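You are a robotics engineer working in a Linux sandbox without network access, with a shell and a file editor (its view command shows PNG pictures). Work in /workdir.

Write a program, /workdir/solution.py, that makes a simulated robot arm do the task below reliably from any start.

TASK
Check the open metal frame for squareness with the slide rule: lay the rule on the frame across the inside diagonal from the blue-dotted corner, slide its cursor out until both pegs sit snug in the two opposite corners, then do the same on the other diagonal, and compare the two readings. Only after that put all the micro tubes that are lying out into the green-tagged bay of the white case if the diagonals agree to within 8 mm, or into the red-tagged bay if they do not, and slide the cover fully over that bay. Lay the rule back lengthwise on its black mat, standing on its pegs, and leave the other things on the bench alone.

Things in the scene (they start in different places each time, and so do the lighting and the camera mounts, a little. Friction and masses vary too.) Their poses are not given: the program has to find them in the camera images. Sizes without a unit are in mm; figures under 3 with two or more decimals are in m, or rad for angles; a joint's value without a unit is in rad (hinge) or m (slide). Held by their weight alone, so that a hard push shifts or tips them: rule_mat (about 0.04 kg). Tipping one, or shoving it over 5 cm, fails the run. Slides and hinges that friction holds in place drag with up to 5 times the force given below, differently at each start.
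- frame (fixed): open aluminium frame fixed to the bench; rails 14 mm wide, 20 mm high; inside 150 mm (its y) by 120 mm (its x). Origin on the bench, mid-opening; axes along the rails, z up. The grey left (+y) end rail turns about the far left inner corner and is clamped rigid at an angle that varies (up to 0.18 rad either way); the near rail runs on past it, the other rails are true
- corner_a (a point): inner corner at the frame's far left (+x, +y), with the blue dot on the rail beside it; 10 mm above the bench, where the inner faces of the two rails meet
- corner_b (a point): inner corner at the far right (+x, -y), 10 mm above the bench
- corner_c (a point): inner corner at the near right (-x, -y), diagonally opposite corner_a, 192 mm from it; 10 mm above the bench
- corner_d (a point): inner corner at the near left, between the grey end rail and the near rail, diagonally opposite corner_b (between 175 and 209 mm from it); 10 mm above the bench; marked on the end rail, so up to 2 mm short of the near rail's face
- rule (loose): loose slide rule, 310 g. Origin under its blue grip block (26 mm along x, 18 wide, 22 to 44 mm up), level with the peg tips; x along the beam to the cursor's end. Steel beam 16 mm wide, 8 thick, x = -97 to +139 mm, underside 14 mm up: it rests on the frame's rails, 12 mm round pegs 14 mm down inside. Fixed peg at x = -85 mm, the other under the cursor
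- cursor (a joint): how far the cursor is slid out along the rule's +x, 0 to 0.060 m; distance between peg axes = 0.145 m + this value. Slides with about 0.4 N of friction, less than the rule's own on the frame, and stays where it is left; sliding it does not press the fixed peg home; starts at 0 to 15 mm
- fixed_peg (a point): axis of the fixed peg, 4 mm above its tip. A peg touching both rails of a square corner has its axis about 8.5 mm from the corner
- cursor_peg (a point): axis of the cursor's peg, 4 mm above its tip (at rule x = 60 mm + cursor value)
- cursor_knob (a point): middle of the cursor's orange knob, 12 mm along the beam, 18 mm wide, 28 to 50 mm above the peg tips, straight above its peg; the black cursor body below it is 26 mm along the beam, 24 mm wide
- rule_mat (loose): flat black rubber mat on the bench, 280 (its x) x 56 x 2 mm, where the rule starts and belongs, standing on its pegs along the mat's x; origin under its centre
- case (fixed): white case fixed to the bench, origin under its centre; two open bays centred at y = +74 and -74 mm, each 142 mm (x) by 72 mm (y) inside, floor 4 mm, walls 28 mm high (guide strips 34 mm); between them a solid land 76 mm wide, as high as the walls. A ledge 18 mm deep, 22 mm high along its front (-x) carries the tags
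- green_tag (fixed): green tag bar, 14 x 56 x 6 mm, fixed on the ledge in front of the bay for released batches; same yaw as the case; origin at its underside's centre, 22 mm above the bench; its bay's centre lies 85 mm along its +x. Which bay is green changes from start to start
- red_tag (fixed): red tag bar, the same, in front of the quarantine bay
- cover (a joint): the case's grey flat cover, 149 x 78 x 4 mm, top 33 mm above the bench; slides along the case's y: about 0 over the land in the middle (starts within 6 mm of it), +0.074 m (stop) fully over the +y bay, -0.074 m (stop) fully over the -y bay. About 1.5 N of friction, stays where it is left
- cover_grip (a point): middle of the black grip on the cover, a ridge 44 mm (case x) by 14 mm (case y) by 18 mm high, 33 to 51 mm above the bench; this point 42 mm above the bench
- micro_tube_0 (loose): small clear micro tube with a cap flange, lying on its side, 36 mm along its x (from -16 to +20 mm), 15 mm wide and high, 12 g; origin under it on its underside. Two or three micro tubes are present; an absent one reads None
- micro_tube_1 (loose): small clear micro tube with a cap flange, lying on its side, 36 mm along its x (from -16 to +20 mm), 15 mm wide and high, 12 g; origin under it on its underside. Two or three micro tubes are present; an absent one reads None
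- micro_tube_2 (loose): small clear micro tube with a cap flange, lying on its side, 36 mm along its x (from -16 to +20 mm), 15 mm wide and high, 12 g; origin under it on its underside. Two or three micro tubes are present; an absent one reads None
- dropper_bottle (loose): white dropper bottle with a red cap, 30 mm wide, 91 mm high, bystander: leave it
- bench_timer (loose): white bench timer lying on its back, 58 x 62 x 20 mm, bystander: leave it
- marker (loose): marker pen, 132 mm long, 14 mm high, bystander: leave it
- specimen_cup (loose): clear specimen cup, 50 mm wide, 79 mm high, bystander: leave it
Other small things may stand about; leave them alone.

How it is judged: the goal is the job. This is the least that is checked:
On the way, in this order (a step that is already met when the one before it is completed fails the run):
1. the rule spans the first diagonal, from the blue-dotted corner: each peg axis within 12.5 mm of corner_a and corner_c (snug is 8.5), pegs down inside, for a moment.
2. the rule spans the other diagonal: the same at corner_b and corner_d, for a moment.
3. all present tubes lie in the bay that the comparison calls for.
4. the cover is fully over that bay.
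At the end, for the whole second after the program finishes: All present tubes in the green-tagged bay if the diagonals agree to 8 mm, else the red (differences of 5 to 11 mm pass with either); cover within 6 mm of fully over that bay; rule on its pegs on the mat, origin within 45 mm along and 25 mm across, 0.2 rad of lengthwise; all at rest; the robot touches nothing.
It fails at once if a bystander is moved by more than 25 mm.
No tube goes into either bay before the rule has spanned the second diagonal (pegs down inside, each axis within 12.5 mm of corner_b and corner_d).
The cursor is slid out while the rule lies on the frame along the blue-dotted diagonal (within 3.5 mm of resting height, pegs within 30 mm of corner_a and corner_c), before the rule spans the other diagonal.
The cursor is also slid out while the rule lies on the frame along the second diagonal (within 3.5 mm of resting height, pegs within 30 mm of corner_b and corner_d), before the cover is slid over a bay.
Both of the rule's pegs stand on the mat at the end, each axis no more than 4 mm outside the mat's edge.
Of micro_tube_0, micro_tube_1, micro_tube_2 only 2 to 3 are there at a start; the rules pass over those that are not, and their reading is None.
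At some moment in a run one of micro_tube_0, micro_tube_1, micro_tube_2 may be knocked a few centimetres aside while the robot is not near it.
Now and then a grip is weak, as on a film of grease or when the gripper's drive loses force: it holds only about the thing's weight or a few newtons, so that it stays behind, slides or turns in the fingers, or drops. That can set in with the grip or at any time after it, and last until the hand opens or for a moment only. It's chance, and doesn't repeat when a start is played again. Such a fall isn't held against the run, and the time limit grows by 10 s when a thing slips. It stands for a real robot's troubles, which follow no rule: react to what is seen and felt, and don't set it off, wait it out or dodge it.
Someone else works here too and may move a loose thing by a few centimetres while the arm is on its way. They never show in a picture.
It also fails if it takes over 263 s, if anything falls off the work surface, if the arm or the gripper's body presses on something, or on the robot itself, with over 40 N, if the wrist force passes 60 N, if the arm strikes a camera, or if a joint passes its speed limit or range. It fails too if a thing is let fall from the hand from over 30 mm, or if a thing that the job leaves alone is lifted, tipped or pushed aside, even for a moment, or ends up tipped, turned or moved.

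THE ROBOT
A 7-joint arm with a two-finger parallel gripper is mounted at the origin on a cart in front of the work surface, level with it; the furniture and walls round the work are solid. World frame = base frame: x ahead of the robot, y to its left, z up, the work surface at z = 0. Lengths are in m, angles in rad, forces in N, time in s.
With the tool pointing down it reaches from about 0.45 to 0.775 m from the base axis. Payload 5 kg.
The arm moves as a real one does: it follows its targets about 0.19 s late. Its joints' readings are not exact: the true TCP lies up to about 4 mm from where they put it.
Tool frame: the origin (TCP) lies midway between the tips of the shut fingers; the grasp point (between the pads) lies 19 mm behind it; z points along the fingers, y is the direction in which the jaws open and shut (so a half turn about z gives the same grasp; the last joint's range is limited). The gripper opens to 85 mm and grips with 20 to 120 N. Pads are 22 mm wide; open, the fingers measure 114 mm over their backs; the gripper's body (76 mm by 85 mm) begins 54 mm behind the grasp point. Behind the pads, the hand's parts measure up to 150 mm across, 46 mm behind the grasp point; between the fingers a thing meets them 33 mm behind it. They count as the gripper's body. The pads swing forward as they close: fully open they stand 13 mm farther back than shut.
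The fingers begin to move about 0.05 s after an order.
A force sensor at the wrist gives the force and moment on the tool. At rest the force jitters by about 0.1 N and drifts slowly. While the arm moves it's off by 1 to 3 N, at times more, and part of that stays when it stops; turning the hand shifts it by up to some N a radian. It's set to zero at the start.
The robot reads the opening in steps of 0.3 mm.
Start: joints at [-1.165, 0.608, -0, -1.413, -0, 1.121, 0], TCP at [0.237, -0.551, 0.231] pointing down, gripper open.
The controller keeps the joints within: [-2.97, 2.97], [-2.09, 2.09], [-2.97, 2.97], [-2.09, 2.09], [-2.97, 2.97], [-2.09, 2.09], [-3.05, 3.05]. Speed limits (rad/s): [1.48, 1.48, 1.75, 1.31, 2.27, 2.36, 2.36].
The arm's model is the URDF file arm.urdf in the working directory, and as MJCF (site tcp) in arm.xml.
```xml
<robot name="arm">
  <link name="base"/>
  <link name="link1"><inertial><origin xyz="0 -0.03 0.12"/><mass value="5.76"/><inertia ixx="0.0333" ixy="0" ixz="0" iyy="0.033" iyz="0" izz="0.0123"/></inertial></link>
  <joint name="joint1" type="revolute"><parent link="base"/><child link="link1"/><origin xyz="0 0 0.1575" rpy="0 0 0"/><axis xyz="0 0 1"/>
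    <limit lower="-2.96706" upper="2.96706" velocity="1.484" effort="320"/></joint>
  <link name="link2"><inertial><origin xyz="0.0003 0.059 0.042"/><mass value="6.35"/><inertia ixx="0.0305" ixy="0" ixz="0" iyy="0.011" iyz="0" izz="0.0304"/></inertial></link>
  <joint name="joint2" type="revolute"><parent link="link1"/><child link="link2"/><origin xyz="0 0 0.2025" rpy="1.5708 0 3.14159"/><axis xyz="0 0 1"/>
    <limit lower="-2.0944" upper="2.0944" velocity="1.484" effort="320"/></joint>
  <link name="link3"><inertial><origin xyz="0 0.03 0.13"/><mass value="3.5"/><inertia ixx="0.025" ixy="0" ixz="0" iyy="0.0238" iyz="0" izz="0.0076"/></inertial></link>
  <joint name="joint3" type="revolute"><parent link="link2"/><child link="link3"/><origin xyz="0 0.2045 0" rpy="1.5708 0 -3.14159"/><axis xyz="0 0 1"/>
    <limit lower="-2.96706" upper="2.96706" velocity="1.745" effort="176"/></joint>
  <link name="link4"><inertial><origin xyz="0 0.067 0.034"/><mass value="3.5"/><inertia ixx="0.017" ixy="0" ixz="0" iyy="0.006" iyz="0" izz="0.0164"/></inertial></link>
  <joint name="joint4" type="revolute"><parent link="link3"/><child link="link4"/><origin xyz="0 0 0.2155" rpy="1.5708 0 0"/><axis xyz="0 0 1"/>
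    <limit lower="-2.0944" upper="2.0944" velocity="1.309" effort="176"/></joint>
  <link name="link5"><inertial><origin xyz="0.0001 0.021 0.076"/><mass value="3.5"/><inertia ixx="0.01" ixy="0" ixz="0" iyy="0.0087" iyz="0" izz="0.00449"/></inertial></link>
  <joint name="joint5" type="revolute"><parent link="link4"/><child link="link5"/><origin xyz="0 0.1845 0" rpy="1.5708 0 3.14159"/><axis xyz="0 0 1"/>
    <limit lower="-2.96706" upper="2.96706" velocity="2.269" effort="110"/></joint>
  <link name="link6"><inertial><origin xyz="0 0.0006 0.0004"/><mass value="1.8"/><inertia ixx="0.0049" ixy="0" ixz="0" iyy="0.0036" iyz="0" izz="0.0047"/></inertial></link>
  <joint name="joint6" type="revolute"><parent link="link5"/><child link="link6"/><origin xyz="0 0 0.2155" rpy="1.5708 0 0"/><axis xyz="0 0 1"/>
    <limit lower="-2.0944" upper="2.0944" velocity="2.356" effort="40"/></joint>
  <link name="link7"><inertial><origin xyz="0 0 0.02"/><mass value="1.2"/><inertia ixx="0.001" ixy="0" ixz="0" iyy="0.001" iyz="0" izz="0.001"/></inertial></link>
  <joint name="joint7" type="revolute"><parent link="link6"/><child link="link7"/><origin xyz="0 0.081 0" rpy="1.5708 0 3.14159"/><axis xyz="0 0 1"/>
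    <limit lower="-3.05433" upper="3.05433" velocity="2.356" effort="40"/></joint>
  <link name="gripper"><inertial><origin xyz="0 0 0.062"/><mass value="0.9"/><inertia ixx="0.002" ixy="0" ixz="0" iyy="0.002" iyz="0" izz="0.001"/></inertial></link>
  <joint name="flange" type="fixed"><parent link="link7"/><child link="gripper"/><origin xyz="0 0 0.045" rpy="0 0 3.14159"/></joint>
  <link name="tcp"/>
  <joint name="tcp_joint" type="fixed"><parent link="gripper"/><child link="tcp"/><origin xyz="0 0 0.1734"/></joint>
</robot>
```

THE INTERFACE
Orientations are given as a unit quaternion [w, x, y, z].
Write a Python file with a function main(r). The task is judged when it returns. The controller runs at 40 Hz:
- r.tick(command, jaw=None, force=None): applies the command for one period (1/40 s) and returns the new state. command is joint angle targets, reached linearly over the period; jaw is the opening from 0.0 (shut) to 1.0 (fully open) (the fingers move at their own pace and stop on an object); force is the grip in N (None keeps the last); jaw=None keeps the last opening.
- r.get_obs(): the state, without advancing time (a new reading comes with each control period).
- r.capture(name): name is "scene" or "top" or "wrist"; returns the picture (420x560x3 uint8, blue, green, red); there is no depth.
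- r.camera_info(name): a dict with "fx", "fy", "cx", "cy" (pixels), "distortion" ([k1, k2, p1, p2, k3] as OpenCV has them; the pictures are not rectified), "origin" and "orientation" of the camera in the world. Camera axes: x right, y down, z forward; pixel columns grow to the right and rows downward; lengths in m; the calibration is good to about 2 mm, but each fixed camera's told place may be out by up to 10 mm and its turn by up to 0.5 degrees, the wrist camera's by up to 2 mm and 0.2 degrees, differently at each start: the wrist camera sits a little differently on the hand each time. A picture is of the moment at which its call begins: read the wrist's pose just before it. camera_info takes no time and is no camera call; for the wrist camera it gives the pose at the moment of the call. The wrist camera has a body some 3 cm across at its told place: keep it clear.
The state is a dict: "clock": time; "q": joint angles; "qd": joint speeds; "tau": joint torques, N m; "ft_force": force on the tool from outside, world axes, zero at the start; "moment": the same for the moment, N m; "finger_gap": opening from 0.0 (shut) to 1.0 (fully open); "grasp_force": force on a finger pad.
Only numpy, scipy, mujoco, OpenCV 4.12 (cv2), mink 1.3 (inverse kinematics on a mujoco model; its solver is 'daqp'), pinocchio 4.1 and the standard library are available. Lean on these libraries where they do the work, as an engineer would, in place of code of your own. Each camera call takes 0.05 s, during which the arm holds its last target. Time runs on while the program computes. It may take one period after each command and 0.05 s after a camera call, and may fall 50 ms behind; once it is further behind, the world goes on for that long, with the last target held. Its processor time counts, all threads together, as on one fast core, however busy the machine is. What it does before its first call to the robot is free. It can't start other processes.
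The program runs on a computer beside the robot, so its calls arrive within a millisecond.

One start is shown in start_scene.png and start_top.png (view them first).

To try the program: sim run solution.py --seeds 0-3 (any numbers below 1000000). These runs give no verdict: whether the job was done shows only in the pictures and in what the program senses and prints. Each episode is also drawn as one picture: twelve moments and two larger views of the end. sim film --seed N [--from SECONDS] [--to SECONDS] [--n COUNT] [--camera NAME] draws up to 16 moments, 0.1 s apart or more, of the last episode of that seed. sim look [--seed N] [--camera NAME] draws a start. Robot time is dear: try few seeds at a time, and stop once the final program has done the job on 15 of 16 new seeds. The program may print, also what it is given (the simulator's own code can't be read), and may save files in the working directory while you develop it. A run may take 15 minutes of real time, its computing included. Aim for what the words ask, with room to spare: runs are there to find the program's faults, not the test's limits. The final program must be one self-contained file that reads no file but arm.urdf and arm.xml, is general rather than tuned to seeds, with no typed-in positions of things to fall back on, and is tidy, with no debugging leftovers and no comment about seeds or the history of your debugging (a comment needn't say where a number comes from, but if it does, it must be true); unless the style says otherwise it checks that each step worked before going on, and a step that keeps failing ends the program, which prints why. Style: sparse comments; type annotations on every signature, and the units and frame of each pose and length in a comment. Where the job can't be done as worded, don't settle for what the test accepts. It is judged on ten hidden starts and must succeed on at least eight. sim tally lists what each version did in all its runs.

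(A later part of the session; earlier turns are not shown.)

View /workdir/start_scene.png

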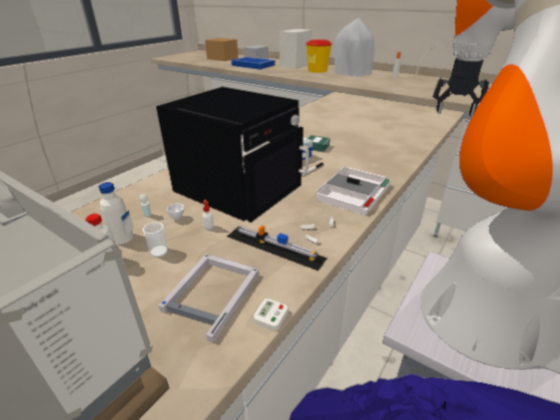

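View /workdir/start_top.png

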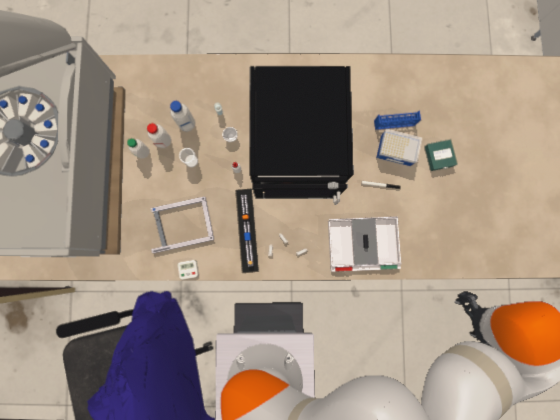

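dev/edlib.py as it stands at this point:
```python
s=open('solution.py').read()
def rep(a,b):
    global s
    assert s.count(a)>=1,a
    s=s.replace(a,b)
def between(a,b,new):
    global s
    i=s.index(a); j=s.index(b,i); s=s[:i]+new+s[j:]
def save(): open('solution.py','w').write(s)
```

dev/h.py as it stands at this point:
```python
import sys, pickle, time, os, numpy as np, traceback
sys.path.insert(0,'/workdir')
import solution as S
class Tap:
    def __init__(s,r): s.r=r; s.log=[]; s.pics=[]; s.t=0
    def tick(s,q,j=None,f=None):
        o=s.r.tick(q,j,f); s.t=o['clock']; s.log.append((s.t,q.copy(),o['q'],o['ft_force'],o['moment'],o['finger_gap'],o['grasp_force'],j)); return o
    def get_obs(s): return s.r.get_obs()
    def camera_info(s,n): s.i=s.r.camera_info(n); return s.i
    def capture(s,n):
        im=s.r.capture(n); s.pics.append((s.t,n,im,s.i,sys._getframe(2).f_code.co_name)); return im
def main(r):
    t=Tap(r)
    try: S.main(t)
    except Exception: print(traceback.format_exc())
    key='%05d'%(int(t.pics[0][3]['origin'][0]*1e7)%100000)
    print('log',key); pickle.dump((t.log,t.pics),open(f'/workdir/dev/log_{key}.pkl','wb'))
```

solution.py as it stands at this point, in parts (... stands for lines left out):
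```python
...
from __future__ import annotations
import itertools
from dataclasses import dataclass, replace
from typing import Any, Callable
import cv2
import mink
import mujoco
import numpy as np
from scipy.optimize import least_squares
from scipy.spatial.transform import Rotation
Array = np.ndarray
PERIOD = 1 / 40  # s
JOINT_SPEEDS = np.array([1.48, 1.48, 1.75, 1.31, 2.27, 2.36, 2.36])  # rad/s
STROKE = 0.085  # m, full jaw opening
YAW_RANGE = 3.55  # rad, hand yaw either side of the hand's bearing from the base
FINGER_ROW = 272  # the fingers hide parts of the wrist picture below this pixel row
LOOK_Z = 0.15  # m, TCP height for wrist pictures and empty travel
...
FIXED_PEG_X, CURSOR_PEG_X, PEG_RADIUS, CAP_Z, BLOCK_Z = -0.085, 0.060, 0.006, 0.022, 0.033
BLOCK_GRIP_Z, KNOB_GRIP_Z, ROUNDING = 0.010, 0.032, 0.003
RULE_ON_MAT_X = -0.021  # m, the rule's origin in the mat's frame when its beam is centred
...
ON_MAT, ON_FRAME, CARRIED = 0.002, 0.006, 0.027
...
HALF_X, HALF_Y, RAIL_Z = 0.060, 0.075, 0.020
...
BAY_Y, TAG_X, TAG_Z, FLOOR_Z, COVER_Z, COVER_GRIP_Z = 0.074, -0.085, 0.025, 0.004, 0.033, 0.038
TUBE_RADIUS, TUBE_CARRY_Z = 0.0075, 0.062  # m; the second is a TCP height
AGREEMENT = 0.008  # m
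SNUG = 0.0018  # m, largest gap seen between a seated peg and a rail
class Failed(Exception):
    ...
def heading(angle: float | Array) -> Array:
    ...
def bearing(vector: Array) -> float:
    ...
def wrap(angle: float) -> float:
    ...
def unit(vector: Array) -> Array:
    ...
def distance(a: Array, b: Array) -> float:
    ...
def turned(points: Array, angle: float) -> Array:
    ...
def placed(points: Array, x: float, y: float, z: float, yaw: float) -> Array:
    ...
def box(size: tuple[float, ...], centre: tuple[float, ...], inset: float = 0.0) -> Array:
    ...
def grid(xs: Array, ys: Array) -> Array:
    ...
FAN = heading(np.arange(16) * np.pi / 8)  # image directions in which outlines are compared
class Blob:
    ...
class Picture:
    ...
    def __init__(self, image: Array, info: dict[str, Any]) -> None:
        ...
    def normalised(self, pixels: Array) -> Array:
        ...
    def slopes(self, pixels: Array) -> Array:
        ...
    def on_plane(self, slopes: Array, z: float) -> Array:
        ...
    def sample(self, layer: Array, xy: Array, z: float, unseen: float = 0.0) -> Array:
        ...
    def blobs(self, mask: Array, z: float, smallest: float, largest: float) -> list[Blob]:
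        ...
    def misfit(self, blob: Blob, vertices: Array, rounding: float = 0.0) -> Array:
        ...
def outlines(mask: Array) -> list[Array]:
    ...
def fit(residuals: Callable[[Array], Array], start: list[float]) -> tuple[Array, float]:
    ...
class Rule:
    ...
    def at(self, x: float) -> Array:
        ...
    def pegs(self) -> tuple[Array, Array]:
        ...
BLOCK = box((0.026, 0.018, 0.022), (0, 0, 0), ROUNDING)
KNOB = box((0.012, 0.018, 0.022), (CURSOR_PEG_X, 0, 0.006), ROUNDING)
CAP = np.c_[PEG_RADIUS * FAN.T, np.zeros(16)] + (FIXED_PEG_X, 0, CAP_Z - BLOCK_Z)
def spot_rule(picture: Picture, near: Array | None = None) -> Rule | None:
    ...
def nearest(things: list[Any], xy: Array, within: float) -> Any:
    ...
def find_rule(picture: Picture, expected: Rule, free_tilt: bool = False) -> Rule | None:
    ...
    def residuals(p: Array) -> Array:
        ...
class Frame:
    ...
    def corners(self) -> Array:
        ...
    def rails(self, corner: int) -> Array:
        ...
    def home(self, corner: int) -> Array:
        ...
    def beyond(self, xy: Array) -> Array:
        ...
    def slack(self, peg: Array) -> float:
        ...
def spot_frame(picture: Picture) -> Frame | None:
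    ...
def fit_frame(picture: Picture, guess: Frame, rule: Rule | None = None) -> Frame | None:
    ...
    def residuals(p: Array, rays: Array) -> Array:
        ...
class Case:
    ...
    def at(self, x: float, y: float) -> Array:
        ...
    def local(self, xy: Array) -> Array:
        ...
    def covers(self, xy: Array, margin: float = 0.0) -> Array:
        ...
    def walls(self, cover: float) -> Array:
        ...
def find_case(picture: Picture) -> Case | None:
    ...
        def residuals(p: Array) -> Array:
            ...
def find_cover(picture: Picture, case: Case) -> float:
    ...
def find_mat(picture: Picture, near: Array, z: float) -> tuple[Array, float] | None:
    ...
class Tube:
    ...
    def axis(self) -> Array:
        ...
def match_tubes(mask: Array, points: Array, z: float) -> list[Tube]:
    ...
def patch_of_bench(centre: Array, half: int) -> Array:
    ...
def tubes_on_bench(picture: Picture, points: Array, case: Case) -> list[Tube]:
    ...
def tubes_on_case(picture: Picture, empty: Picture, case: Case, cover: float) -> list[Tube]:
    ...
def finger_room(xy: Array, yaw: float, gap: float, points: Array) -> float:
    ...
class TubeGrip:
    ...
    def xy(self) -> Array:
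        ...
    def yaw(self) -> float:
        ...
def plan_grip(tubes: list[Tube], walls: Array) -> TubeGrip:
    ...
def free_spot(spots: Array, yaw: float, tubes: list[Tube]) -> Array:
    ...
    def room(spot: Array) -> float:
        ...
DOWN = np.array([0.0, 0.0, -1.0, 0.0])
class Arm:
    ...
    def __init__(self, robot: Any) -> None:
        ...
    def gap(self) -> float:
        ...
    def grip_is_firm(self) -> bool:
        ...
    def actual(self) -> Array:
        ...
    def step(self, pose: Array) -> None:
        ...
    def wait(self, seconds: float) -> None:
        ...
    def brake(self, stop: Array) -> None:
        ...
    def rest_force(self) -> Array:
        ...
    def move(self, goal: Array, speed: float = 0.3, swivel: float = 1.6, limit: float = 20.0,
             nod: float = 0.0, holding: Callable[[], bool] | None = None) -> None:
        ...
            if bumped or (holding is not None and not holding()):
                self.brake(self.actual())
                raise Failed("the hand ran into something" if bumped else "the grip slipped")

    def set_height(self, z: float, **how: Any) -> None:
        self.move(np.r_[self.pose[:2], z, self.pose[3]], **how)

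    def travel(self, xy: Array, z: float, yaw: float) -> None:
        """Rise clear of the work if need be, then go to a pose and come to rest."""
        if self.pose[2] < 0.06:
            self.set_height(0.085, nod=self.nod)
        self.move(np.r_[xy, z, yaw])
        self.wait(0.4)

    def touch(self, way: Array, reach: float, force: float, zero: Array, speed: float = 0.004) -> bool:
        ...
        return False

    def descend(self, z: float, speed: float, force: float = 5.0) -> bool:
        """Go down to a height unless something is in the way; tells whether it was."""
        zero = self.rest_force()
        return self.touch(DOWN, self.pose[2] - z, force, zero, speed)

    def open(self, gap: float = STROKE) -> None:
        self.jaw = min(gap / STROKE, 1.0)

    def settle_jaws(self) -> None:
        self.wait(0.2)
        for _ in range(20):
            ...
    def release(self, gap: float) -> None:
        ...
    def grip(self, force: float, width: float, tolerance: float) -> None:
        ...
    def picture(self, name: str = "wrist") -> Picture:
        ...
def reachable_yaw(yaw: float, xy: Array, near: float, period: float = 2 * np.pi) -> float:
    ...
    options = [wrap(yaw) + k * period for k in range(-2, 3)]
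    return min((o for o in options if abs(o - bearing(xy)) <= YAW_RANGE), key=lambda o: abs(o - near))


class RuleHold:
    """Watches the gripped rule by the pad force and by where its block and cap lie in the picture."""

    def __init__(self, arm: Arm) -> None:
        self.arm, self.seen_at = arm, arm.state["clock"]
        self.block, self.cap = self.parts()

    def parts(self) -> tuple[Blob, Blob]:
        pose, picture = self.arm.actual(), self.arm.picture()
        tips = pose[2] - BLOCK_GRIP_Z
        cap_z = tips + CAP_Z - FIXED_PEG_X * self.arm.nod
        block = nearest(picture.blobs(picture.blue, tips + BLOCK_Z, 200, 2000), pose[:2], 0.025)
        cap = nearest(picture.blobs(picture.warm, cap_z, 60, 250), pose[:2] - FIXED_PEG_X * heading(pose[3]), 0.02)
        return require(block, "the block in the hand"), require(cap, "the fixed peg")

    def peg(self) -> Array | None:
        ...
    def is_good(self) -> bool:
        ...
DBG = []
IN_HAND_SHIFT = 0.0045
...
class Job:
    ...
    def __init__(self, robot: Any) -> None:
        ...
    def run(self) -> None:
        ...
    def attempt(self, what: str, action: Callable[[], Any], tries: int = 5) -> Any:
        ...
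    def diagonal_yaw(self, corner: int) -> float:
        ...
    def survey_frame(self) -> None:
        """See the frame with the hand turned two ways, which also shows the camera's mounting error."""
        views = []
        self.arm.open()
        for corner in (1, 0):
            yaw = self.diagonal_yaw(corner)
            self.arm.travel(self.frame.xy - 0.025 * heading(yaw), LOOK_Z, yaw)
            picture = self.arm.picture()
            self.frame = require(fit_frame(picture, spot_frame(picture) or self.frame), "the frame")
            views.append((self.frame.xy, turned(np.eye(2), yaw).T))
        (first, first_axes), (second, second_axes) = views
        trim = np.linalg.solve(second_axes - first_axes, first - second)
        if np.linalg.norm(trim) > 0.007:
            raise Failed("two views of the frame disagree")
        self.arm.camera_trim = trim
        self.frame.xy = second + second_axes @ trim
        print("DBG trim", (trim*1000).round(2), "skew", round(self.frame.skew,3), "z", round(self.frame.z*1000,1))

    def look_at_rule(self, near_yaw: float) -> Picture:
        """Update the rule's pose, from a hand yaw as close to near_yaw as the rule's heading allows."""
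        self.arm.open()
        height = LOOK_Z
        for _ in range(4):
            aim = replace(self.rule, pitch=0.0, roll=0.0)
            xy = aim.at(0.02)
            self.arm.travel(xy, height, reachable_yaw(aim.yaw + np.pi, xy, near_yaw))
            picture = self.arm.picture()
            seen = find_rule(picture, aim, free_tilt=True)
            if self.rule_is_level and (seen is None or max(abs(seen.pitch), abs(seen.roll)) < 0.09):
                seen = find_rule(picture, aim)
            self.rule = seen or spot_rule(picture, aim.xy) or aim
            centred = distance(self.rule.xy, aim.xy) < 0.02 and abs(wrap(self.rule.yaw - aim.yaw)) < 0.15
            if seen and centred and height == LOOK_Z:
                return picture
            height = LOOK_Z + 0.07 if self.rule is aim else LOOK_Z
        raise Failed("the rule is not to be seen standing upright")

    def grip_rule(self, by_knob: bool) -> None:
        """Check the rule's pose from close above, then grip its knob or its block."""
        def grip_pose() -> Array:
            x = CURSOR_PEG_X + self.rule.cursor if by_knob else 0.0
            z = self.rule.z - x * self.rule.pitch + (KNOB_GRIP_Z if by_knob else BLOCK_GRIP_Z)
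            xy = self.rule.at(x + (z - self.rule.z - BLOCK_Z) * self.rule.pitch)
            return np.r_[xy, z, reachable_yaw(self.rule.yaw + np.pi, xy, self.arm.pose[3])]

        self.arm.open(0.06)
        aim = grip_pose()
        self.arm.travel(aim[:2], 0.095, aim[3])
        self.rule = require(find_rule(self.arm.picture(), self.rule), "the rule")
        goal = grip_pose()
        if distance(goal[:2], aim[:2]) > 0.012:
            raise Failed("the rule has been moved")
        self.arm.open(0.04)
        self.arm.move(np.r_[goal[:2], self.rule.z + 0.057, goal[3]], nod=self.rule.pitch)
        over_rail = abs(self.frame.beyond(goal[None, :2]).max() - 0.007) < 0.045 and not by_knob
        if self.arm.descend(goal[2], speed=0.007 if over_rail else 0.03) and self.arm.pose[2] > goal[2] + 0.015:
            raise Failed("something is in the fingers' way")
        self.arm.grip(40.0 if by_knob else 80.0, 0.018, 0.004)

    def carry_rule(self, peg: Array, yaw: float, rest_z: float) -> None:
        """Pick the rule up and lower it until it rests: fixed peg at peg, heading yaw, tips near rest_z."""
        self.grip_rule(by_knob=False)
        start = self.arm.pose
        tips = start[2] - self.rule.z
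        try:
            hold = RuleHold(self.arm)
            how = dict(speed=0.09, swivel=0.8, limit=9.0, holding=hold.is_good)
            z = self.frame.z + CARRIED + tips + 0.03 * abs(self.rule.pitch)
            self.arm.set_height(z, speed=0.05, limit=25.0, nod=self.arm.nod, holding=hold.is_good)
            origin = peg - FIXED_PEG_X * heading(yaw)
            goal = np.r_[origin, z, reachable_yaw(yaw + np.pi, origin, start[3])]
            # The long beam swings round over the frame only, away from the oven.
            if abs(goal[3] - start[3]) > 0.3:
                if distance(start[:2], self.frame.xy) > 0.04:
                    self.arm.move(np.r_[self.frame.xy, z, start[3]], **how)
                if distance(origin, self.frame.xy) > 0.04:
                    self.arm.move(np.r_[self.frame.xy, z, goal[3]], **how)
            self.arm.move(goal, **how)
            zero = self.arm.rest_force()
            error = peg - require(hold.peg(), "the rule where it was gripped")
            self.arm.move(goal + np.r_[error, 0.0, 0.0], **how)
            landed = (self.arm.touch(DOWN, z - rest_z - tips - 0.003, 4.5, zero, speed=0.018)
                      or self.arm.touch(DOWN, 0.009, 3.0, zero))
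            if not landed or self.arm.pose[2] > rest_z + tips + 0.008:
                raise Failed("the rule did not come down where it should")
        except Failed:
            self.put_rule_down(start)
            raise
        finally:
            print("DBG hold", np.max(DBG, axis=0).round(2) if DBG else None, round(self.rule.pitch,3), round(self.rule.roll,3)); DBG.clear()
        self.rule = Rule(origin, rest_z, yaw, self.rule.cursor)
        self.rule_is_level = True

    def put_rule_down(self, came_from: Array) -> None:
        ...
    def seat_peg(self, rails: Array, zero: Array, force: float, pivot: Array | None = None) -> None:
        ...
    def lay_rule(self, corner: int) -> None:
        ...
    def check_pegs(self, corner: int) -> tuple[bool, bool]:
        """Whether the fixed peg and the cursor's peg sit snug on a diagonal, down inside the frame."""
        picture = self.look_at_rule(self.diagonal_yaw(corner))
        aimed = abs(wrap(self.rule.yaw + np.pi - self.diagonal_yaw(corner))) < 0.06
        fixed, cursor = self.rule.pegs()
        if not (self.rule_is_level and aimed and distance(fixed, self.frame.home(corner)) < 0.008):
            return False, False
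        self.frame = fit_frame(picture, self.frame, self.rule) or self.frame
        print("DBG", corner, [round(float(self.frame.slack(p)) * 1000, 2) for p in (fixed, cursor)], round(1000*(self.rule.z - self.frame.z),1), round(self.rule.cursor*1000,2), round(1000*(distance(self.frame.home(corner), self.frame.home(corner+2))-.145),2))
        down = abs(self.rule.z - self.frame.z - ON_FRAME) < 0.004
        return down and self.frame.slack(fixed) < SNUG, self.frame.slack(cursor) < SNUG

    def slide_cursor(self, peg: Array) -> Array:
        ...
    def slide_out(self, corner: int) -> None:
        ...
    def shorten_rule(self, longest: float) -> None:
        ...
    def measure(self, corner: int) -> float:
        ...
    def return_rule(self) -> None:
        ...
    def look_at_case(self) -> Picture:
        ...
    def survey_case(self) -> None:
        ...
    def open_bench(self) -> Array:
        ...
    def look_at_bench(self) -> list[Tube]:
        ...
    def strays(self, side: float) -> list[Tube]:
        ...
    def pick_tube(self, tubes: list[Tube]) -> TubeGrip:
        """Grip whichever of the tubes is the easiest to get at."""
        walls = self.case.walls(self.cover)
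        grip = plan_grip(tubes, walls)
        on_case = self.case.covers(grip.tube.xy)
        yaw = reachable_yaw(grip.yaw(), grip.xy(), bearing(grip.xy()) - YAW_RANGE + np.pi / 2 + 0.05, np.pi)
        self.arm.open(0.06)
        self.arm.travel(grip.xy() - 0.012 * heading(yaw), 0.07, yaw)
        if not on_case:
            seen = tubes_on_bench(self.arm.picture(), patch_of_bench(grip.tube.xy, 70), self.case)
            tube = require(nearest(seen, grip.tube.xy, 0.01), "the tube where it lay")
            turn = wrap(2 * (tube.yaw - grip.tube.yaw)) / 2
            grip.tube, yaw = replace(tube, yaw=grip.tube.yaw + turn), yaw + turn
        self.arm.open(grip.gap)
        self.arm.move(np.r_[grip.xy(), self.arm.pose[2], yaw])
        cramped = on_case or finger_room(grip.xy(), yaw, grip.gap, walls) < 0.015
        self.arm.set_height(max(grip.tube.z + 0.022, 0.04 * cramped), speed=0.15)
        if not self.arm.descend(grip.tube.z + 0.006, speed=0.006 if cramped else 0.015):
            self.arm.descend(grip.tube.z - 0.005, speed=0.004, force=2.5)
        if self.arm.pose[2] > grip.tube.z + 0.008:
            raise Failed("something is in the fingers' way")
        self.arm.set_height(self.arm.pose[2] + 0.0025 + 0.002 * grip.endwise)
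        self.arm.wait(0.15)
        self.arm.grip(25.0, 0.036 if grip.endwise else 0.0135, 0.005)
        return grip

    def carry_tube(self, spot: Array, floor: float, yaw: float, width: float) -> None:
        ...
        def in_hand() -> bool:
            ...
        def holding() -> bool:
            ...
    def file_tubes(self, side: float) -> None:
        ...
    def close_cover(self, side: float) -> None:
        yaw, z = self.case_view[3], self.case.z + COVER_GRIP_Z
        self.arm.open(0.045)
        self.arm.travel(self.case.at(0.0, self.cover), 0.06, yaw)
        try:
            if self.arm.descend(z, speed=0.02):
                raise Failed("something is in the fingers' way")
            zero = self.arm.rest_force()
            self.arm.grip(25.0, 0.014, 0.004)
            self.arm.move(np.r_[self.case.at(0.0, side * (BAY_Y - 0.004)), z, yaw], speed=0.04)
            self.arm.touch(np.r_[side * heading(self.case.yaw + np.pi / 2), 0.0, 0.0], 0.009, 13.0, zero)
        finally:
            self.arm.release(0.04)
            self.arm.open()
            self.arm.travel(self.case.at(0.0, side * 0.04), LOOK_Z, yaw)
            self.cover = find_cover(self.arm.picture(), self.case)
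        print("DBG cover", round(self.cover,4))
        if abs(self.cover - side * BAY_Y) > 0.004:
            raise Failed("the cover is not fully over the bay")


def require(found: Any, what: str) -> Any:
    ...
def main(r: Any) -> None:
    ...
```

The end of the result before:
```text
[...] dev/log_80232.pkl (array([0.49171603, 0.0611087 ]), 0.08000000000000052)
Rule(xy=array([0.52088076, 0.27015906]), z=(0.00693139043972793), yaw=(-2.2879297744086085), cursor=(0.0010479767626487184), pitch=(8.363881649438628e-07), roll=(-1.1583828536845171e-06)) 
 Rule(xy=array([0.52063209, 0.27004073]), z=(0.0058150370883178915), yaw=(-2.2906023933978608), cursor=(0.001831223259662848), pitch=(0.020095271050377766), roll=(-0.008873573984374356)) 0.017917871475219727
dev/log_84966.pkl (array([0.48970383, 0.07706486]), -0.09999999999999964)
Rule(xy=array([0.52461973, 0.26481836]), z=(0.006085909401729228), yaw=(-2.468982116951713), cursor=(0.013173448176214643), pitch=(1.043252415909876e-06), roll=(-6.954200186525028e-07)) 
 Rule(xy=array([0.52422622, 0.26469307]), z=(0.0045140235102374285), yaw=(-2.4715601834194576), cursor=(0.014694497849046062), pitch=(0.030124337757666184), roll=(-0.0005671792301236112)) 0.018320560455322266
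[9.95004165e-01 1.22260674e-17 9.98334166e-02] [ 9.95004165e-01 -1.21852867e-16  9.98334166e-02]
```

```bash
cd /workdir; cat > dev/ed5.py <<'E'
from edlib import *
rep("nod=self.arm.nod, holding=hold.is_good)\n","nod=self.arm.nod, holding=hold.is_good)\n            if self.arm.nod:\n                self.arm.set_height(z, **how)\n")
rep("""    def __init__(self, arm: Arm) -> None:
        self.arm, self.seen_at = arm, arm.state["clock"]""","""    def __init__(self, arm: Arm, depth: float) -> None:
        self.arm, self.seen_at = arm, arm.state["clock"]
        self.depth = depth  # m, from the TCP down to the peg tips""")
rep("tips = pose[2] - BLOCK_GRIP_Z","tips = pose[2] - self.depth")
rep("        tips = start[2] - self.rule.z\n","        depth = start[2] - self.rule.z\n")
rep("RuleHold(self.arm)","RuleHold(self.arm, depth)")
rep("CARRIED + tips +","CARRIED + depth +"); rep("rest_z - tips -","rest_z - depth -"); rep("rest_z + tips +","rest_z + depth +")
save()
E
python dev/ed5.py; mv dev/log_* dev/old; sim run dev/h.py --seeds 8-11 | grep -v drawn
```

```text
seed 8: stopped at 99.55 s: the force at the wrist passed 60 N (99.55 s)
  peaks (forces smoothed over 0.04 s; joint_speed as a share of its limit): {'wrist_N': 61.27, 'joint_speed': 0.69}; upsets: ['micro_tube_1 was moved 16 mm at 8.6 s', 'micro_tube_2 knocked at 15.8 s']
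  printed:
    DBG trim [1.47 0.71] skew 0.049 z -0.2
    DBG hold [0.33 0.23] -0.0 0.0
    DBG 0 [-0.01, 21.08] 6.7 3.82 30.47
    DBG 0 [0.54, -0.02] 6.1 30.12 30.47
    DBG hold [0.19 0.49] -0.0 -0.0
    DBG 1 [0.13, 25.92] 5.6 0.82 34.65
    DBG 1 [0.58, -0.21] 5.8 34.45 34.49
    the rule reads 175.1 and 179.5 mm: green bay
    DBG tubes 2 86.0
    at 100 s, trying to file the tubes: the hand ran into something
seed 9: stopped at 99.58 s: the force at the wrist passed 60 N (99.58 s)
  peaks (forces smoothed over 0.04 s; joint_speed as a share of its limit): {'wrist_N': 65.45, 'joint_speed': 0.68}; upsets: ['micro_tube_0 was moved 22 mm at 2.2 s', 'micro_tube_2 knocked at 37.9 s']
  printed:
    DBG trim [0.3  2.06] skew -0.146 z 1.7
    DBG hold [0.4  0.22] 0.0 -0.0
    DBG 0 [-0.05, 19.12] 4.7 5.41 29.49
    DBG 0 [0.53, -0.07] 4.9 29.32 29.5
    DBG hold [0.23 0.17] 0.0 -0.0
    DBG 1 [0.01, 12.89] 3.6 1.23 16.75
    DBG 1 [0.78, -0.65] 3.8 16.88 16.81
    the rule reads 174.3 and 161.9 mm: red bay
    DBG tubes 3 85.325
    at 100 s, trying to file the tubes: the hand ran into something
seed 10: stopped at 98.82 s: the force at the wrist passed 60 N (98.82 s)
  peaks (forces smoothed over 0.04 s; joint_speed as a share of its limit): {'wrist_N': 63.55, 'joint_speed': 0.68}; upsets: ['micro_tube_0 knocked at 15.7 s']
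  printed:
    DBG trim [ 2.15 -0.5 ] skew -0.121 z -1.6
    DBG hold [0.29 0.3 ] -0.0 0.0
    DBG 0 [-0.08, 21.41] 6.7 2.28 29.63
    DBG 0 [0.58, 0.31] 7.1 28.72 29.63
    DBG hold [0.26 0.16] -0.0 -0.0
    DBG 1 [0.33, 15.76] 6.3 0.68 19.22
    DBG 1 [0.87, 0.21] 6.6 18.66 19.06
    the rule reads 173.7 and 163.7 mm: red bay
    DBG tubes 2 84.4
    at 99 s, trying to file the tubes: the hand ran into something
seed 11: stopped at 99.38 s: the force at the wrist passed 60 N (99.38 s, 0.05 s of it while the program computed)
  peaks (forces smoothed over 0.04 s; joint_speed as a share of its limit): {'wrist_N': 63.78, 'joint_speed': 0.73}; upsets: ['micro_tube_2 knocked at 22.5 s']
  printed:
    DBG trim [2.49 2.17] skew 0.133 z -0.5
    DBG hold [0.46 0.18] -0.0 0.0
    DBG 0 [0.07, 16.14] 5.6 10.32 30.83
    DBG 0 [0.55, 0.01] 5.9 30.51 30.84
    DBG hold [0.33 0.13] -0.0 -0.0
    DBG 1 [0.1, 30.4] 5.5 0.93 42.52
    DBG 1 [0.37, -0.23] 5.2 42.52 42.51
    the rule reads 175.5 and 187.5 mm: red bay
    DBG tubes 3 86.425
    at 99 s, trying to file the tubes: the hand ran into something
4 run
```

```bash
cd /workdir; ls dev/log*; sim film --seed 8 --from 96 --to 99.5 --n 8 --camera wrist
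```

```text
picture: /workdir/pics/part_0_8.png
ls: cannot access 'dev/log*': No such file or directory
```

View /workdir/pics/part_0_8.png

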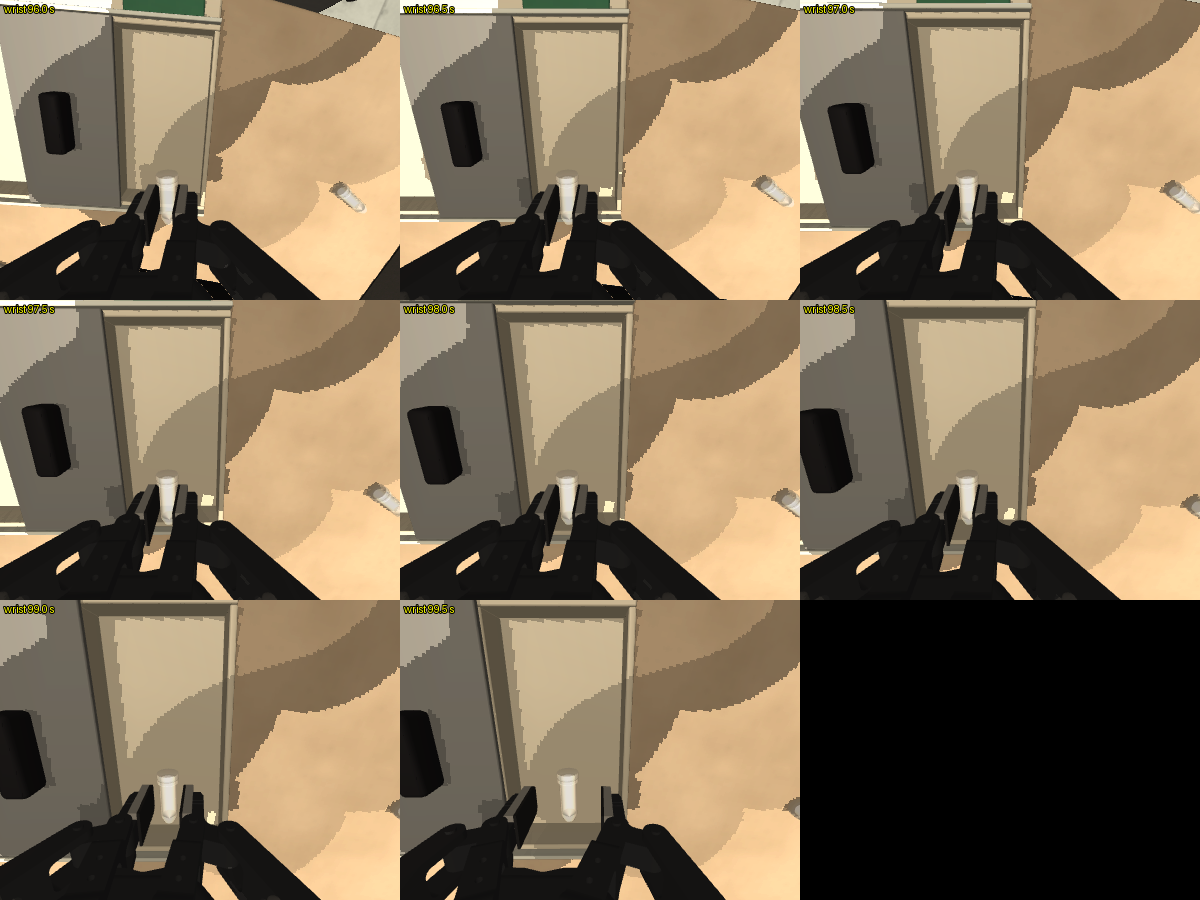

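```bash
cd /workdir; cat > dev/ed6.py <<'E'
from edlib import *
between("    def travel","    def touch",'''    def travel(self, xy: Array, z: float, yaw: float, gap: float = STROKE) -> None:
        """Rise clear of the work if need be, open the jaws, go to a pose and come to rest."""
        if self.pose[2] < 0.06:
            self.set_height(0.085, nod=self.nod)
        self.open(gap)
        self.move(np.r_[xy, z, yaw])
        self.wait(0.4)

''')
rep("            self.arm.open()\n",""); rep("        self.arm.open()\n","")
rep("        self.arm.open(0.06)\n","")
rep("aim[:2], 0.095, aim[3])","aim[:2], 0.095, aim[3], gap=0.06)")
rep("0.07, yaw)\n        if not on_case","0.07, yaw, gap=0.06)\n        if not on_case")
rep("        self.arm.open(0.045)\n",""); rep("self.cover), 0.06, yaw)","self.cover), 0.06, yaw, gap=0.045)")
rep("def open(self, gap: float = STROKE)","def open(self, gap: float)")
save()
E
python dev/ed6.py; python - <<'E'
s=open('dev/h.py').read()
s=s.replace("    except Exception: print(traceback.format_exc())\n    key","    except Exception: print(traceback.format_exc())\n    finally: dump(t)\ndef dump(t):\n    key")
open('dev/h.py','w').write(s)
E
sim run dev/h.py --seeds 8-11 | grep -v drawn
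```

```text
seed 8: stopped at 172.72 s: the program stopped with an error, or used up its computing time (172.72 s, 0.12 s of it while the program computed)
  peaks (forces smoothed over 0.04 s; joint_speed as a share of its limit): {'wrist_N': 16.72, 'joint_speed': 0.71}; upsets: ['micro_tube_1 was moved 16 mm at 8.6 s', 'micro_tube_2 knocked at 15.8 s']
  printed:
    Traceback (most recent call last):
      File "/workdir/dev/h.py", line 16, in main
        finally: dump(t)
                 ~~~~^^^
      File "/workdir/dev/h.py", line 19, in dump
        print('log',key); pickle.dump((t.log,t.pics),open(f'/workdir/dev/log_{key}.pkl','wb'))
                          ~~~~~~~~~~~^^^^^^^^^^^^^^^^^^^^^^^^^^^^^^^^^^^^^^^^^^^^^^^^^^^^^^^^^
    OSError: [Errno 27] File too large
    DBG trim [1.47 0.71] skew 0.049 z -0.2
    DBG hold [0.33 0.23] -0.0 0.0
    DBG 0 [-0.02, 21.05] 6.6 3.84 30.47
    DBG 0 [0.57, 0.1] 6.6 29.9 30.47
    DBG hold [0.12 0.57] -0.0 -0.0
    DBG 1 [0.25, 26.1] 5.8 0.62 34.62
    DBG 1 [0.73, -0.14] 5.8 34.3 34.47
    the rule reads 174.9 and 179.3 mm: green bay
    DBG tubes 2 85.95
    DBG tubes 1 101.4
    at 110 s, trying to file the tubes: the grip slipped
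    DBG case [([45.0, 76.0], np.float64(0.003))]
    DBG tubes 1 114.775
    DBG tubes 0 129.425
    DBG case [([45.0, 76.0], np.float64(0.003)), ([0.0, 76.0], np.float64(0.003))]
    DBG cover 0.0745
    DBG hold [0.36 0.39] -0.0 -0.0
    DBG mat -0.0204 0.0005 -0.003 -8.299031019803857e-07 1.931544374376993e-06
    done
    log 07952
seed 9: stopped at 192.64 s: the program stopped with an error, or used up its computing time (192.64 s, 0.29 s of it while the program computed)
  peaks (forces smoothed over 0.04 s; joint_speed as a share of its limit): {'wrist_N': 15.66, 'joint_speed': 0.69}; upsets: ['micro_tube_0 was moved 22 mm at 2.2 s', 'micro_tube_2 knocked at 37.9 s']
  printed:
    Traceback (most recent call last):
      File "/workdir/dev/h.py", line 16, in main
        finally: dump(t)
                 ~~~~^^^
      File "/workdir/dev/h.py", line 19, in dump
        print('log',key); pickle.dump((t.log,t.pics),open(f'/workdir/dev/log_{key}.pkl','wb'))
                          ~~~~~~~~~~~^^^^^^^^^^^^^^^^^^^^^^^^^^^^^^^^^^^^^^^^^^^^^^^^^^^^^^^^^
    OSError: [Errno 27] File too large
    DBG trim [0.3  2.06] skew -0.146 z 1.7
    DBG hold [0.4  0.22] 0.0 -0.0
    DBG 0 [-0.05, 19.1] 4.7 5.4 29.49
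    DBG 0 [0.63, -0.07] 5.3 29.19 29.5
    DBG hold [0.16 0.18] 0.0 0.0
    at 61 s, trying to measure the other diagonal: the grip slipped
    DBG hold [0.12 0.08] -0.059 -0.015
    DBG 1 [-0.06, 13.23] 3.8 0.88 16.77
    DBG 1 [0.7, -0.18] 4.6 16.28 16.76
    the rule reads 174.2 and 161.3 mm: red bay
    DBG tubes 3 96.275
    at 105 s, trying to file the tubes: the grip slipped
    DBG case []
    DBG tubes 3 110.4583
    DBG tubes 2 126.6917
    DBG tubes 1 141.1417
    DBG tubes 0 156.7667
    DBG case [([0.0, 75.0], np.float64(0.004)), ([-49.0, 75.0], np.float64(0.004)), ([39.0, 75.0], np.float64(0.004))]
    DBG cover 0.0745
    DBG hold [0.6  0.33] 0.0 -0.0
    DBG mat -0.0205 0.0005 -0.001 3.9828814360277023e-07 -5.147242656040887e-07
    done
    log 21456
seed 10: ran (151.07 s, 0.33 s of it while the program computed)
  peaks (forces smoothed over 0.04 s; joint_speed as a share of its limit): {'wrist_N': 15.99, 'joint_speed': 0.69}; upsets: ['micro_tube_0 knocked at 15.7 s']
  printed:
    DBG trim [ 2.15 -0.5 ] skew -0.121 z -1.6
    DBG hold [0.29 0.3 ] -0.0 0.0
    DBG 0 [-0.06, 21.35] 6.8 2.25 29.63
    DBG 0 [0.79, 0.14] 6.7 28.82 29.63
    DBG hold [0.21 0.09] -0.0 -0.0
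    DBG 1 [0.32, 15.87] 6.4 0.63 19.21
    DBG 1 [0.8, 0.0] 6.3 18.88 19.02
    the rule reads 173.8 and 163.9 mm: red bay
    DBG tubes 2 84.4
    DBG tubes 1 100.8333
    DBG tubes 0 115.3833
    DBG case [([-0.0, 75.0], np.float64(0.002)), ([45.0, 74.0], np.float64(0.002))]
    DBG cover 0.0745
    DBG hold [0.38 0.8 ] 0.0 -0.0
    DBG mat -0.0204 0.0001 0.0 -6.640826265121461e-07 1.5537919962174292e-06
    done
    log 49269
seed 11: stopped at 188.81 s: the program stopped with an error, or used up its computing time (188.81 s, 0.21 s of it while the program computed)
  peaks (forces smoothed over 0.04 s; joint_speed as a share of its limit): {'wrist_N': 24.55, 'joint_speed': 0.73}; upsets: ['micro_tube_2 knocked at 22.5 s']
  printed:
    Traceback (most recent call last):
      File "/workdir/dev/h.py", line 16, in main
        finally: dump(t)
                 ~~~~^^^
      File "/workdir/dev/h.py", line 19, in dump
        print('log',key); pickle.dump((t.log,t.pics),open(f'/workdir/dev/log_{key}.pkl','wb'))
                          ~~~~~~~~~~~^^^^^^^^^^^^^^^^^^^^^^^^^^^^^^^^^^^^^^^^^^^^^^^^^^^^^^^^^
    OSError: [Errno 27] File too large
    DBG trim [2.49 2.17] skew 0.133 z -0.5
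    DBG hold [0.46 0.18] -0.0 0.0
    DBG 0 [0.05, 16.11] 5.5 10.34 30.83
    DBG 0 [0.48, -0.09] 5.7 30.61 30.84
    DBG hold [0.26 0.06] -0.0 -0.0
    DBG 1 [0.05, 30.18] 5.0 1.31 42.55
    DBG 1 [0.42, -0.13] 5.4 42.29 42.45
    the rule reads 175.6 and 187.3 mm: red bay
    DBG tubes 3 86.5
    DBG tubes 2 101.75
    at 110 s, trying to file the tubes: the grip slipped
    DBG case [([48.0, -74.0], np.float64(0.002))]
    DBG tubes 2 114.975
    DBG tubes 1 130.7
    DBG tubes 0 146.05
    DBG case [([47.0, -74.0], np.float64(0.002)), ([3.0, -72.0], np.float64(0.002)), ([-39.0, -72.0], np.float64(0.002))]
    DBG cover -0.073
    DBG hold [0.2  0.33] -0.0 -0.0
    DBG mat -0.0203 0.0006 -0.002 -7.605742325744168e-07 2.0520735126388164e-06
    done
    log 07485
4 run
```

```bash
cd /workdir; rm dev/log_*; cat > dev/h.py <<'E'
import sys, pickle, time, os, numpy as np, traceback, cv2
sys.path.insert(0,'/workdir')
import solution as S
class Tap:
    def __init__(s,r): s.r=r; s.log=[]; s.pics=[]; s.t=0
    def tick(s,q,j=None,f=None):
        o=s.r.tick(q,j,f); s.t=o['clock']; s.log.append((s.t,q.copy(),o['q'],o['ft_force'],o['moment'],o['finger_gap'],o['grasp_force'],j)); return o
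    def get_obs(s): return s.r.get_obs()
    def camera_info(s,n): s.i=s.r.camera_info(n); return s.i
    def capture(s,n):
        im=s.r.capture(n); w=sys._getframe(2).f_code.co_name
        if w!='parts' or s.t-s.pics[-1][0]>2.5: s.pics.append((s.t,n,im,s.i,w))
        return im
def main(r):
    t=Tap(r)
    try: S.main(t)
    except Exception: print(traceback.format_exc())
    finally: dump(t)
def dump(t):
    key='%05d'%(int(t.pics[0][3]['origin'][0]*1e7)%100000)
    print('log',key)
    for k in range(0,len(t.pics),40): pickle.dump((t.log if k==0 else [],t.pics[k:k+40]),open(f'/workdir/dev/log_{key}_{k//40}.pkl','wb'))
E
cat > dev/ld.py <<'E'
import glob,pickle
def load(key):
    P=[pickle.load(open(f,'rb')) for f in sorted(glob.glob(f'dev/log_{key}_*.pkl'))]
    return P[0][0],sum((p[1] for p in P),[])
def keys(): return sorted({f.split('_')[1] for f in glob.glob('dev/log_*')})
E
sed -i "s|^log,pics=pickle.load.*|from ld import load; log,pics=load(sys.argv[1])|" dev/show.py dev/plot.py
cat > dev/inj.py <<'E'
import sys; sys.path.insert(0,'/workdir/dev')
from h import *
class Slip(Tap):
    def setup(s,force,span,every=2):
        s.force,s.span,s.every=force,span,every; s.n=0; s.on=False; s.at=None; s.o=s.r.get_obs()
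        s.rng=np.random.default_rng(int(s.r.camera_info('top')['origin'][0]*1e7))
    def tick(s,q,j=None,f=None):
        if j==0 and f==s.force and not s.on and s.o['grasp_force']>10:
            s.on=True; s.n+=1; s.gap=s.o['finger_gap']; s.gf=s.o['grasp_force']
            if s.n%s.every==1%s.every:
                s.at=s.t+s.rng.uniform(*s.span); s.dur=s.rng.choice([.15,99]) if s.force==80 else .25; s.hide=s.force==80 and s.rng.random()<.5
                print(f'INJ at {s.at:.1f} (+{s.at-s.t:.1f}) dur {s.dur} hide {s.hide}')
        if j>0: s.on=False; s.at=None
        slip=s.at is not None and s.at<s.t<s.at+s.dur
        s.o=o=super().tick(q,s.gap+(.022 if s.force==80 else .04) if slip else j,f)
        if s.at is not None and s.hide: o=dict(o,grasp_force=s.gf)
        return o
E
cat > dev/ha.py <<'E'
import sys; sys.path.insert(0,'/workdir/dev')
from inj import *
def main(r):
    t=Slip(r); t.setup(80,(1.0,7.0))
    try:
        J=S.Job(t); J.survey_frame()
        def lay(c):
            J.check_pegs(c); J.shorten_rule(.02); J.lay_rule(c)
            if not J.check_pegs(c)[0]: raise S.Failed('not home')
        for k in range(2):
            J.attempt('lay',lambda:lay(k)); J.attempt('ret',J.return_rule)
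        print('done')
    except Exception: print(traceback.format_exc()[-300:])
    finally: dump(t)
E
cat > dev/hb.py <<'E'
import sys; sys.path.insert(0,'/workdir/dev')
from inj import *
def main(r):
    t=Slip(r); t.setup(25,(1.0,2.2))
    try:
        J=S.Job(t); J.survey_frame(); J.look_at_rule(3); J.lay_rule(0); J.survey_case()
        J.attempt('tubes',lambda:J.file_tubes(-1),tries=7)
        print('done')
    except Exception: print(traceback.format_exc()[-300:])
    finally: dump(t)
E
sed -i 's/self.frame.z - ON_FRAME) < 0.004/self.frame.z - ON_FRAME) < 0.005/' solution.py
sim run dev/ha.py --seeds 20-23 | grep -v -e drawn -e "DBG [01]"; sim run dev/hb.py --seeds 24-27 | grep -v drawn
```

```text
seed 20: ran (1.35 s)
  peaks (forces smoothed over 0.04 s; joint_speed as a share of its limit): {'wrist_N': 0.02, 'joint_speed': 0.0}
  printed:
    urvey_frame()
      File "/workdir/solution.py", line 712, in __init__
        self.case = require(find_case(top), "the case")
                    ~~~~~~~^^^^^^^^^^^^^^^^^^^^^^^^^^^^
      File "/workdir/solution.py", line 1076, in require
        raise Failed(f"cannot see {what}")
    solution.Failed: cannot see the case
    
    log 21434
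seed 21: ran (169.26 s, 0.41 s of it while the program computed)
  peaks (forces smoothed over 0.04 s; joint_speed as a share of its limit): {'wrist_N': 24.02, 'joint_speed': 0.68}; upsets: ['micro_tube_0 knocked at 39.1 s']
  printed:
    DBG trim [-0.12  1.57] skew 0.138 z 1.2
    INJ at 17.2 (+4.5) dur 0.15 hide True
    DBG hold [5.43 1.81] 0.0 0.0
    at 19 s, trying to lay: the grip slipped
    DBG hold [0.24 0.15] -0.063 -0.028
    INJ at 57.4 (+3.9) dur 99.0 hide False
    DBG hold [0.21 0.29] 0.0 0.0
    at 63 s, trying to ret: the grip slipped
    DBG hold [0.25 0.36] 0.037 -0.063
    DBG mat -0.0209 0.0001 -0.007 -8.69604409113583e-07 1.6329537848759447e-06
    INJ at 100.1 (+2.4) dur 99.0 hide False
    DBG hold [0.09 0.27] 0.0 0.0
    at 106 s, trying to lay: the grip slipped
    DBG hold [0.38 0.29] -0.016 -0.019
    INJ at 140.0 (+1.0) dur 99.0 hide False
    DBG hold [0.06 0.25] 0.0 0.0
    at 145 s, trying to ret: the grip slipped
    DBG hold [0.33 0.26] -0.033 -0.031
    DBG mat -0.0209 0.0009 -0.0 -1.5823100030561318e-07 1.1428241975206486e-06
    done
    log 44727
seed 22: ran (185.4 s, 0.57 s of it while the program computed)
  peaks (forces smoothed over 0.04 s; joint_speed as a share of its limit): {'wrist_N': 27.71, 'joint_speed': 0.69}
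  printed:
    DBG trim [1.51 1.33] skew -0.12 z -1.5
    INJ at 16.1 (+3.8) dur 0.15 hide True
    DBG hold [0.63 0.33] 0.0 0.0
    at 18 s, trying to lay: the hand ran into something
    DBG hold [0.26 0.25] 0.007 -0.02
    INJ at 52.3 (+1.2) dur 99.0 hide False
    DBG hold [0.15 0.04] 0.0 0.0
    at 58 s, trying to ret: the grip slipped
    DBG hold [0.48 0.39] 0.008 -0.007
    DBG mat -0.0207 0.0006 -0.001 -2.8413856447667063e-07 8.357494463655402e-07
    INJ at 99.1 (+6.4) dur 0.15 hide True
    DBG hold [0.81 0.54] 0.0 0.0
    at 101 s, trying to lay: the hand ran into something
    DBG hold [0.41 0.3 ] -0.003 -0.011
    INJ at 135.3 (+4.6) dur 99.0 hide True
    DBG hold [14.37  3.82] 0.0 0.0
    at 141 s, trying to ret: the grip slipped
    DBG hold None 0.0 0.0
    at 152 s, trying to ret: the grip slipped
    INJ at 162.5 (+1.8) dur 0.15 hide False
    DBG hold [0.1  0.16] 0.0 0.0
    at 164 s, trying to ret: the grip slipped
    DBG hold [0.36 0.27] -0.08 -0.017
    DBG mat -0.0202 0.0006 0.003 -1.1015698274883898e-07 7.993790845227091e-07
    done
    log 53080
seed 23: ran (77.0 s)
  peaks (forces smoothed over 0.04 s; joint_speed as a share of its limit): {'wrist_N': 43.84, 'joint_speed': 0.68}; upsets: ['micro_tube_0 was moved 27 mm at 1.7 s', 'micro_tube_2 knocked at 31.8 s']
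  printed:
    DBG trim [1.57 1.58] skew 0.104 z 1.1
    INJ at 16.3 (+3.7) dur 99.0 hide False
    DBG hold [0.19 0.2 ] 0.0 0.0
    at 23 s, trying to lay: the grip slipped
    DBG hold None 0.0 0.0
    at 36 s, trying to lay: the hand ran into something
    INJ at 51.2 (+4.3) dur 0.15 hide True
    DBG hold None 0.0 0.0
    at 49 s, trying to lay: the grip slipped
    DBG hold None 0.0 0.0
    at 62 s, trying to lay: the hand ran into something
    INJ at 73.9 (+1.4) dur 0.15 hide True
    DBG hold None 0.0 0.0
    at 75 s, trying to lay: the grip slipped
    ):
      File "/workdir/dev/ha.py", line 11, in main
        J.attempt('lay',lambda:lay(k)); J.attempt('ret',J.return_rule)
        ~~~~~~~~~^^^^^^^^^^^^^^^^^^^^^
      File "/workdir/solution.py", line 741, in attempt
        raise Failed(f"could not {what} in {tries} tries")
    solution.Failed: could not lay in 5 tries
    
    log 83248
4 run
seed 24: ran (84.98 s, 0.93 s of it while the program computed)
  peaks (forces smoothed over 0.04 s; joint_speed as a share of its limit): {'wrist_N': 11.43, 'joint_speed': 0.68}; upsets: ['micro_tube_0 was moved 35 mm at 1.7 s', 'micro_tube_1 knocked at 28.8 s']
  printed:
    DBG trim [-0.77 -0.79] skew 0.154 z -1.2
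    DBG hold [0.4  0.39] -0.0 0.0
    DBG tubes 4 35.25
    at 38 s, trying to tubes: cannot see the tube where it lay
    DBG case []
    DBG tubes 4 42.7917
    at 45 s, trying to tubes: cannot see the tube where it lay
    DBG case []
    DBG tubes 4 50.3
    at 53 s, trying to tubes: cannot see the tube where it lay
    DBG case []
    DBG tubes 4 57.825
    at 60 s, trying to tubes: cannot see the tube where it lay
    DBG case []
    DBG tubes 4 65.2833
    at 68 s, trying to tubes: cannot see the tube where it lay
    DBG case []
    DBG tubes 4 72.7583
    at 75 s, trying to tubes: cannot see the tube where it lay
    DBG case []
    DBG tubes 4 80.3
    at 83 s, trying to tubes: cannot see the tube where it lay
     "/workdir/dev/hb.py", line 7, in main
        J.attempt('tubes',lambda:J.file_tubes(-1),tries=7)
        ~~~~~~~~~^^^^^^^^^^^^^^^^^^^^^^^^^^^^^^^^^^^^^^^^^
      File "/workdir/solution.py", line 741, in attempt
        raise Failed(f"could not {what} in {tries} tries")
    solution.Failed: could not tubes in 7 tries
    
    log 22401
seed 25: ran (1.35 s)
  peaks (forces smoothed over 0.04 s; joint_speed as a share of its limit): {'wrist_N': 0.02, 'joint_speed': 0.0}
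  printed:
    survey_case()
      File "/workdir/solution.py", line 712, in __init__
        self.case = require(find_case(top), "the case")
                    ~~~~~~~^^^^^^^^^^^^^^^^^^^^^^^^^^^^
      File "/workdir/solution.py", line 1076, in require
        raise Failed(f"cannot see {what}")
    solution.Failed: cannot see the case
    
    log 62488
seed 26: ran (107.31 s, 0.08 s of it while the program computed)
  peaks (forces smoothed over 0.04 s; joint_speed as a share of its limit): {'wrist_N': 58.44, 'joint_speed': 0.7}; upsets: ['micro_tube_1 knocked at 52.8 s']
  printed:
    DBG trim [2.47 0.5 ] skew 0.119 z 0.7
    DBG hold [0.28 0.46] -0.0 0.0
    DBG tubes 2 35.275
    INJ at 44.5 (+1.3) dur 0.25 hide False
    at 48 s, trying to tubes: the grip slipped
    DBG case []
    DBG tubes 2 53.325
    DBG tubes 1 69.8
    INJ at 78.4 (+1.3) dur 0.25 hide False
    at 82 s, trying to tubes: the grip slipped
    DBG case [([46.0, -75.0], np.float64(0.004))]
    DBG tubes 1 86.8
    DBG tubes 0 103.85
    DBG case [([46.0, -75.0], np.float64(0.004)), ([6.0, -75.0], np.float64(0.004))]
    done
    log 08542
seed 27: ran (101.34 s, 0.34 s of it while the program computed)
  peaks (forces smoothed over 0.04 s; joint_speed as a share of its limit): {'wrist_N': 19.6, 'joint_speed': 0.7}; upsets: ['micro_tube_0 was moved 32 mm at 1.7 s']
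  printed:
    DBG trim [0.58 2.65] skew 0.109 z -0.8
    DBG hold [0.33 0.46] -0.0 0.0
    DBG tubes 3 36.2
    INJ at 45.0 (+1.9) dur 0.25 hide False
    at 46 s, trying to tubes: the grip slipped
    DBG case [([33.0, 55.0], np.float64(0.003))]
    DBG tubes 2 49.9
    DBG tubes 1 65.2
    INJ at 75.7 (+2.2) dur 0.25 hide False
    at 76 s, trying to tubes: the grip slipped
    DBG case [([5.0, -36.0], np.float64(0.032)), ([15.0, -44.0], np.float64(0.003)), ([44.0, -76.0], np.float64(0.003)), ([37.0, 53.0], np.float64(0.003))]
    DBG tubes 0 80.5667
    DBG case [([6.0, -36.0], np.float64(0.032)), ([15.0, -44.0], np.float64(0.003)), ([44.0, -76.0], np.float64(0.003)), ([34.0, 54.0], np.float64(0.003))]
    DBG tubes 0 97.85
    DBG case [([44.0, -76.0], np.float64(0.003)), ([34.0, 54.0], np.float64(0.003)), ([-20.0, -76.0], np.float64(0.003))]
    done
    log 56023
4 run
```

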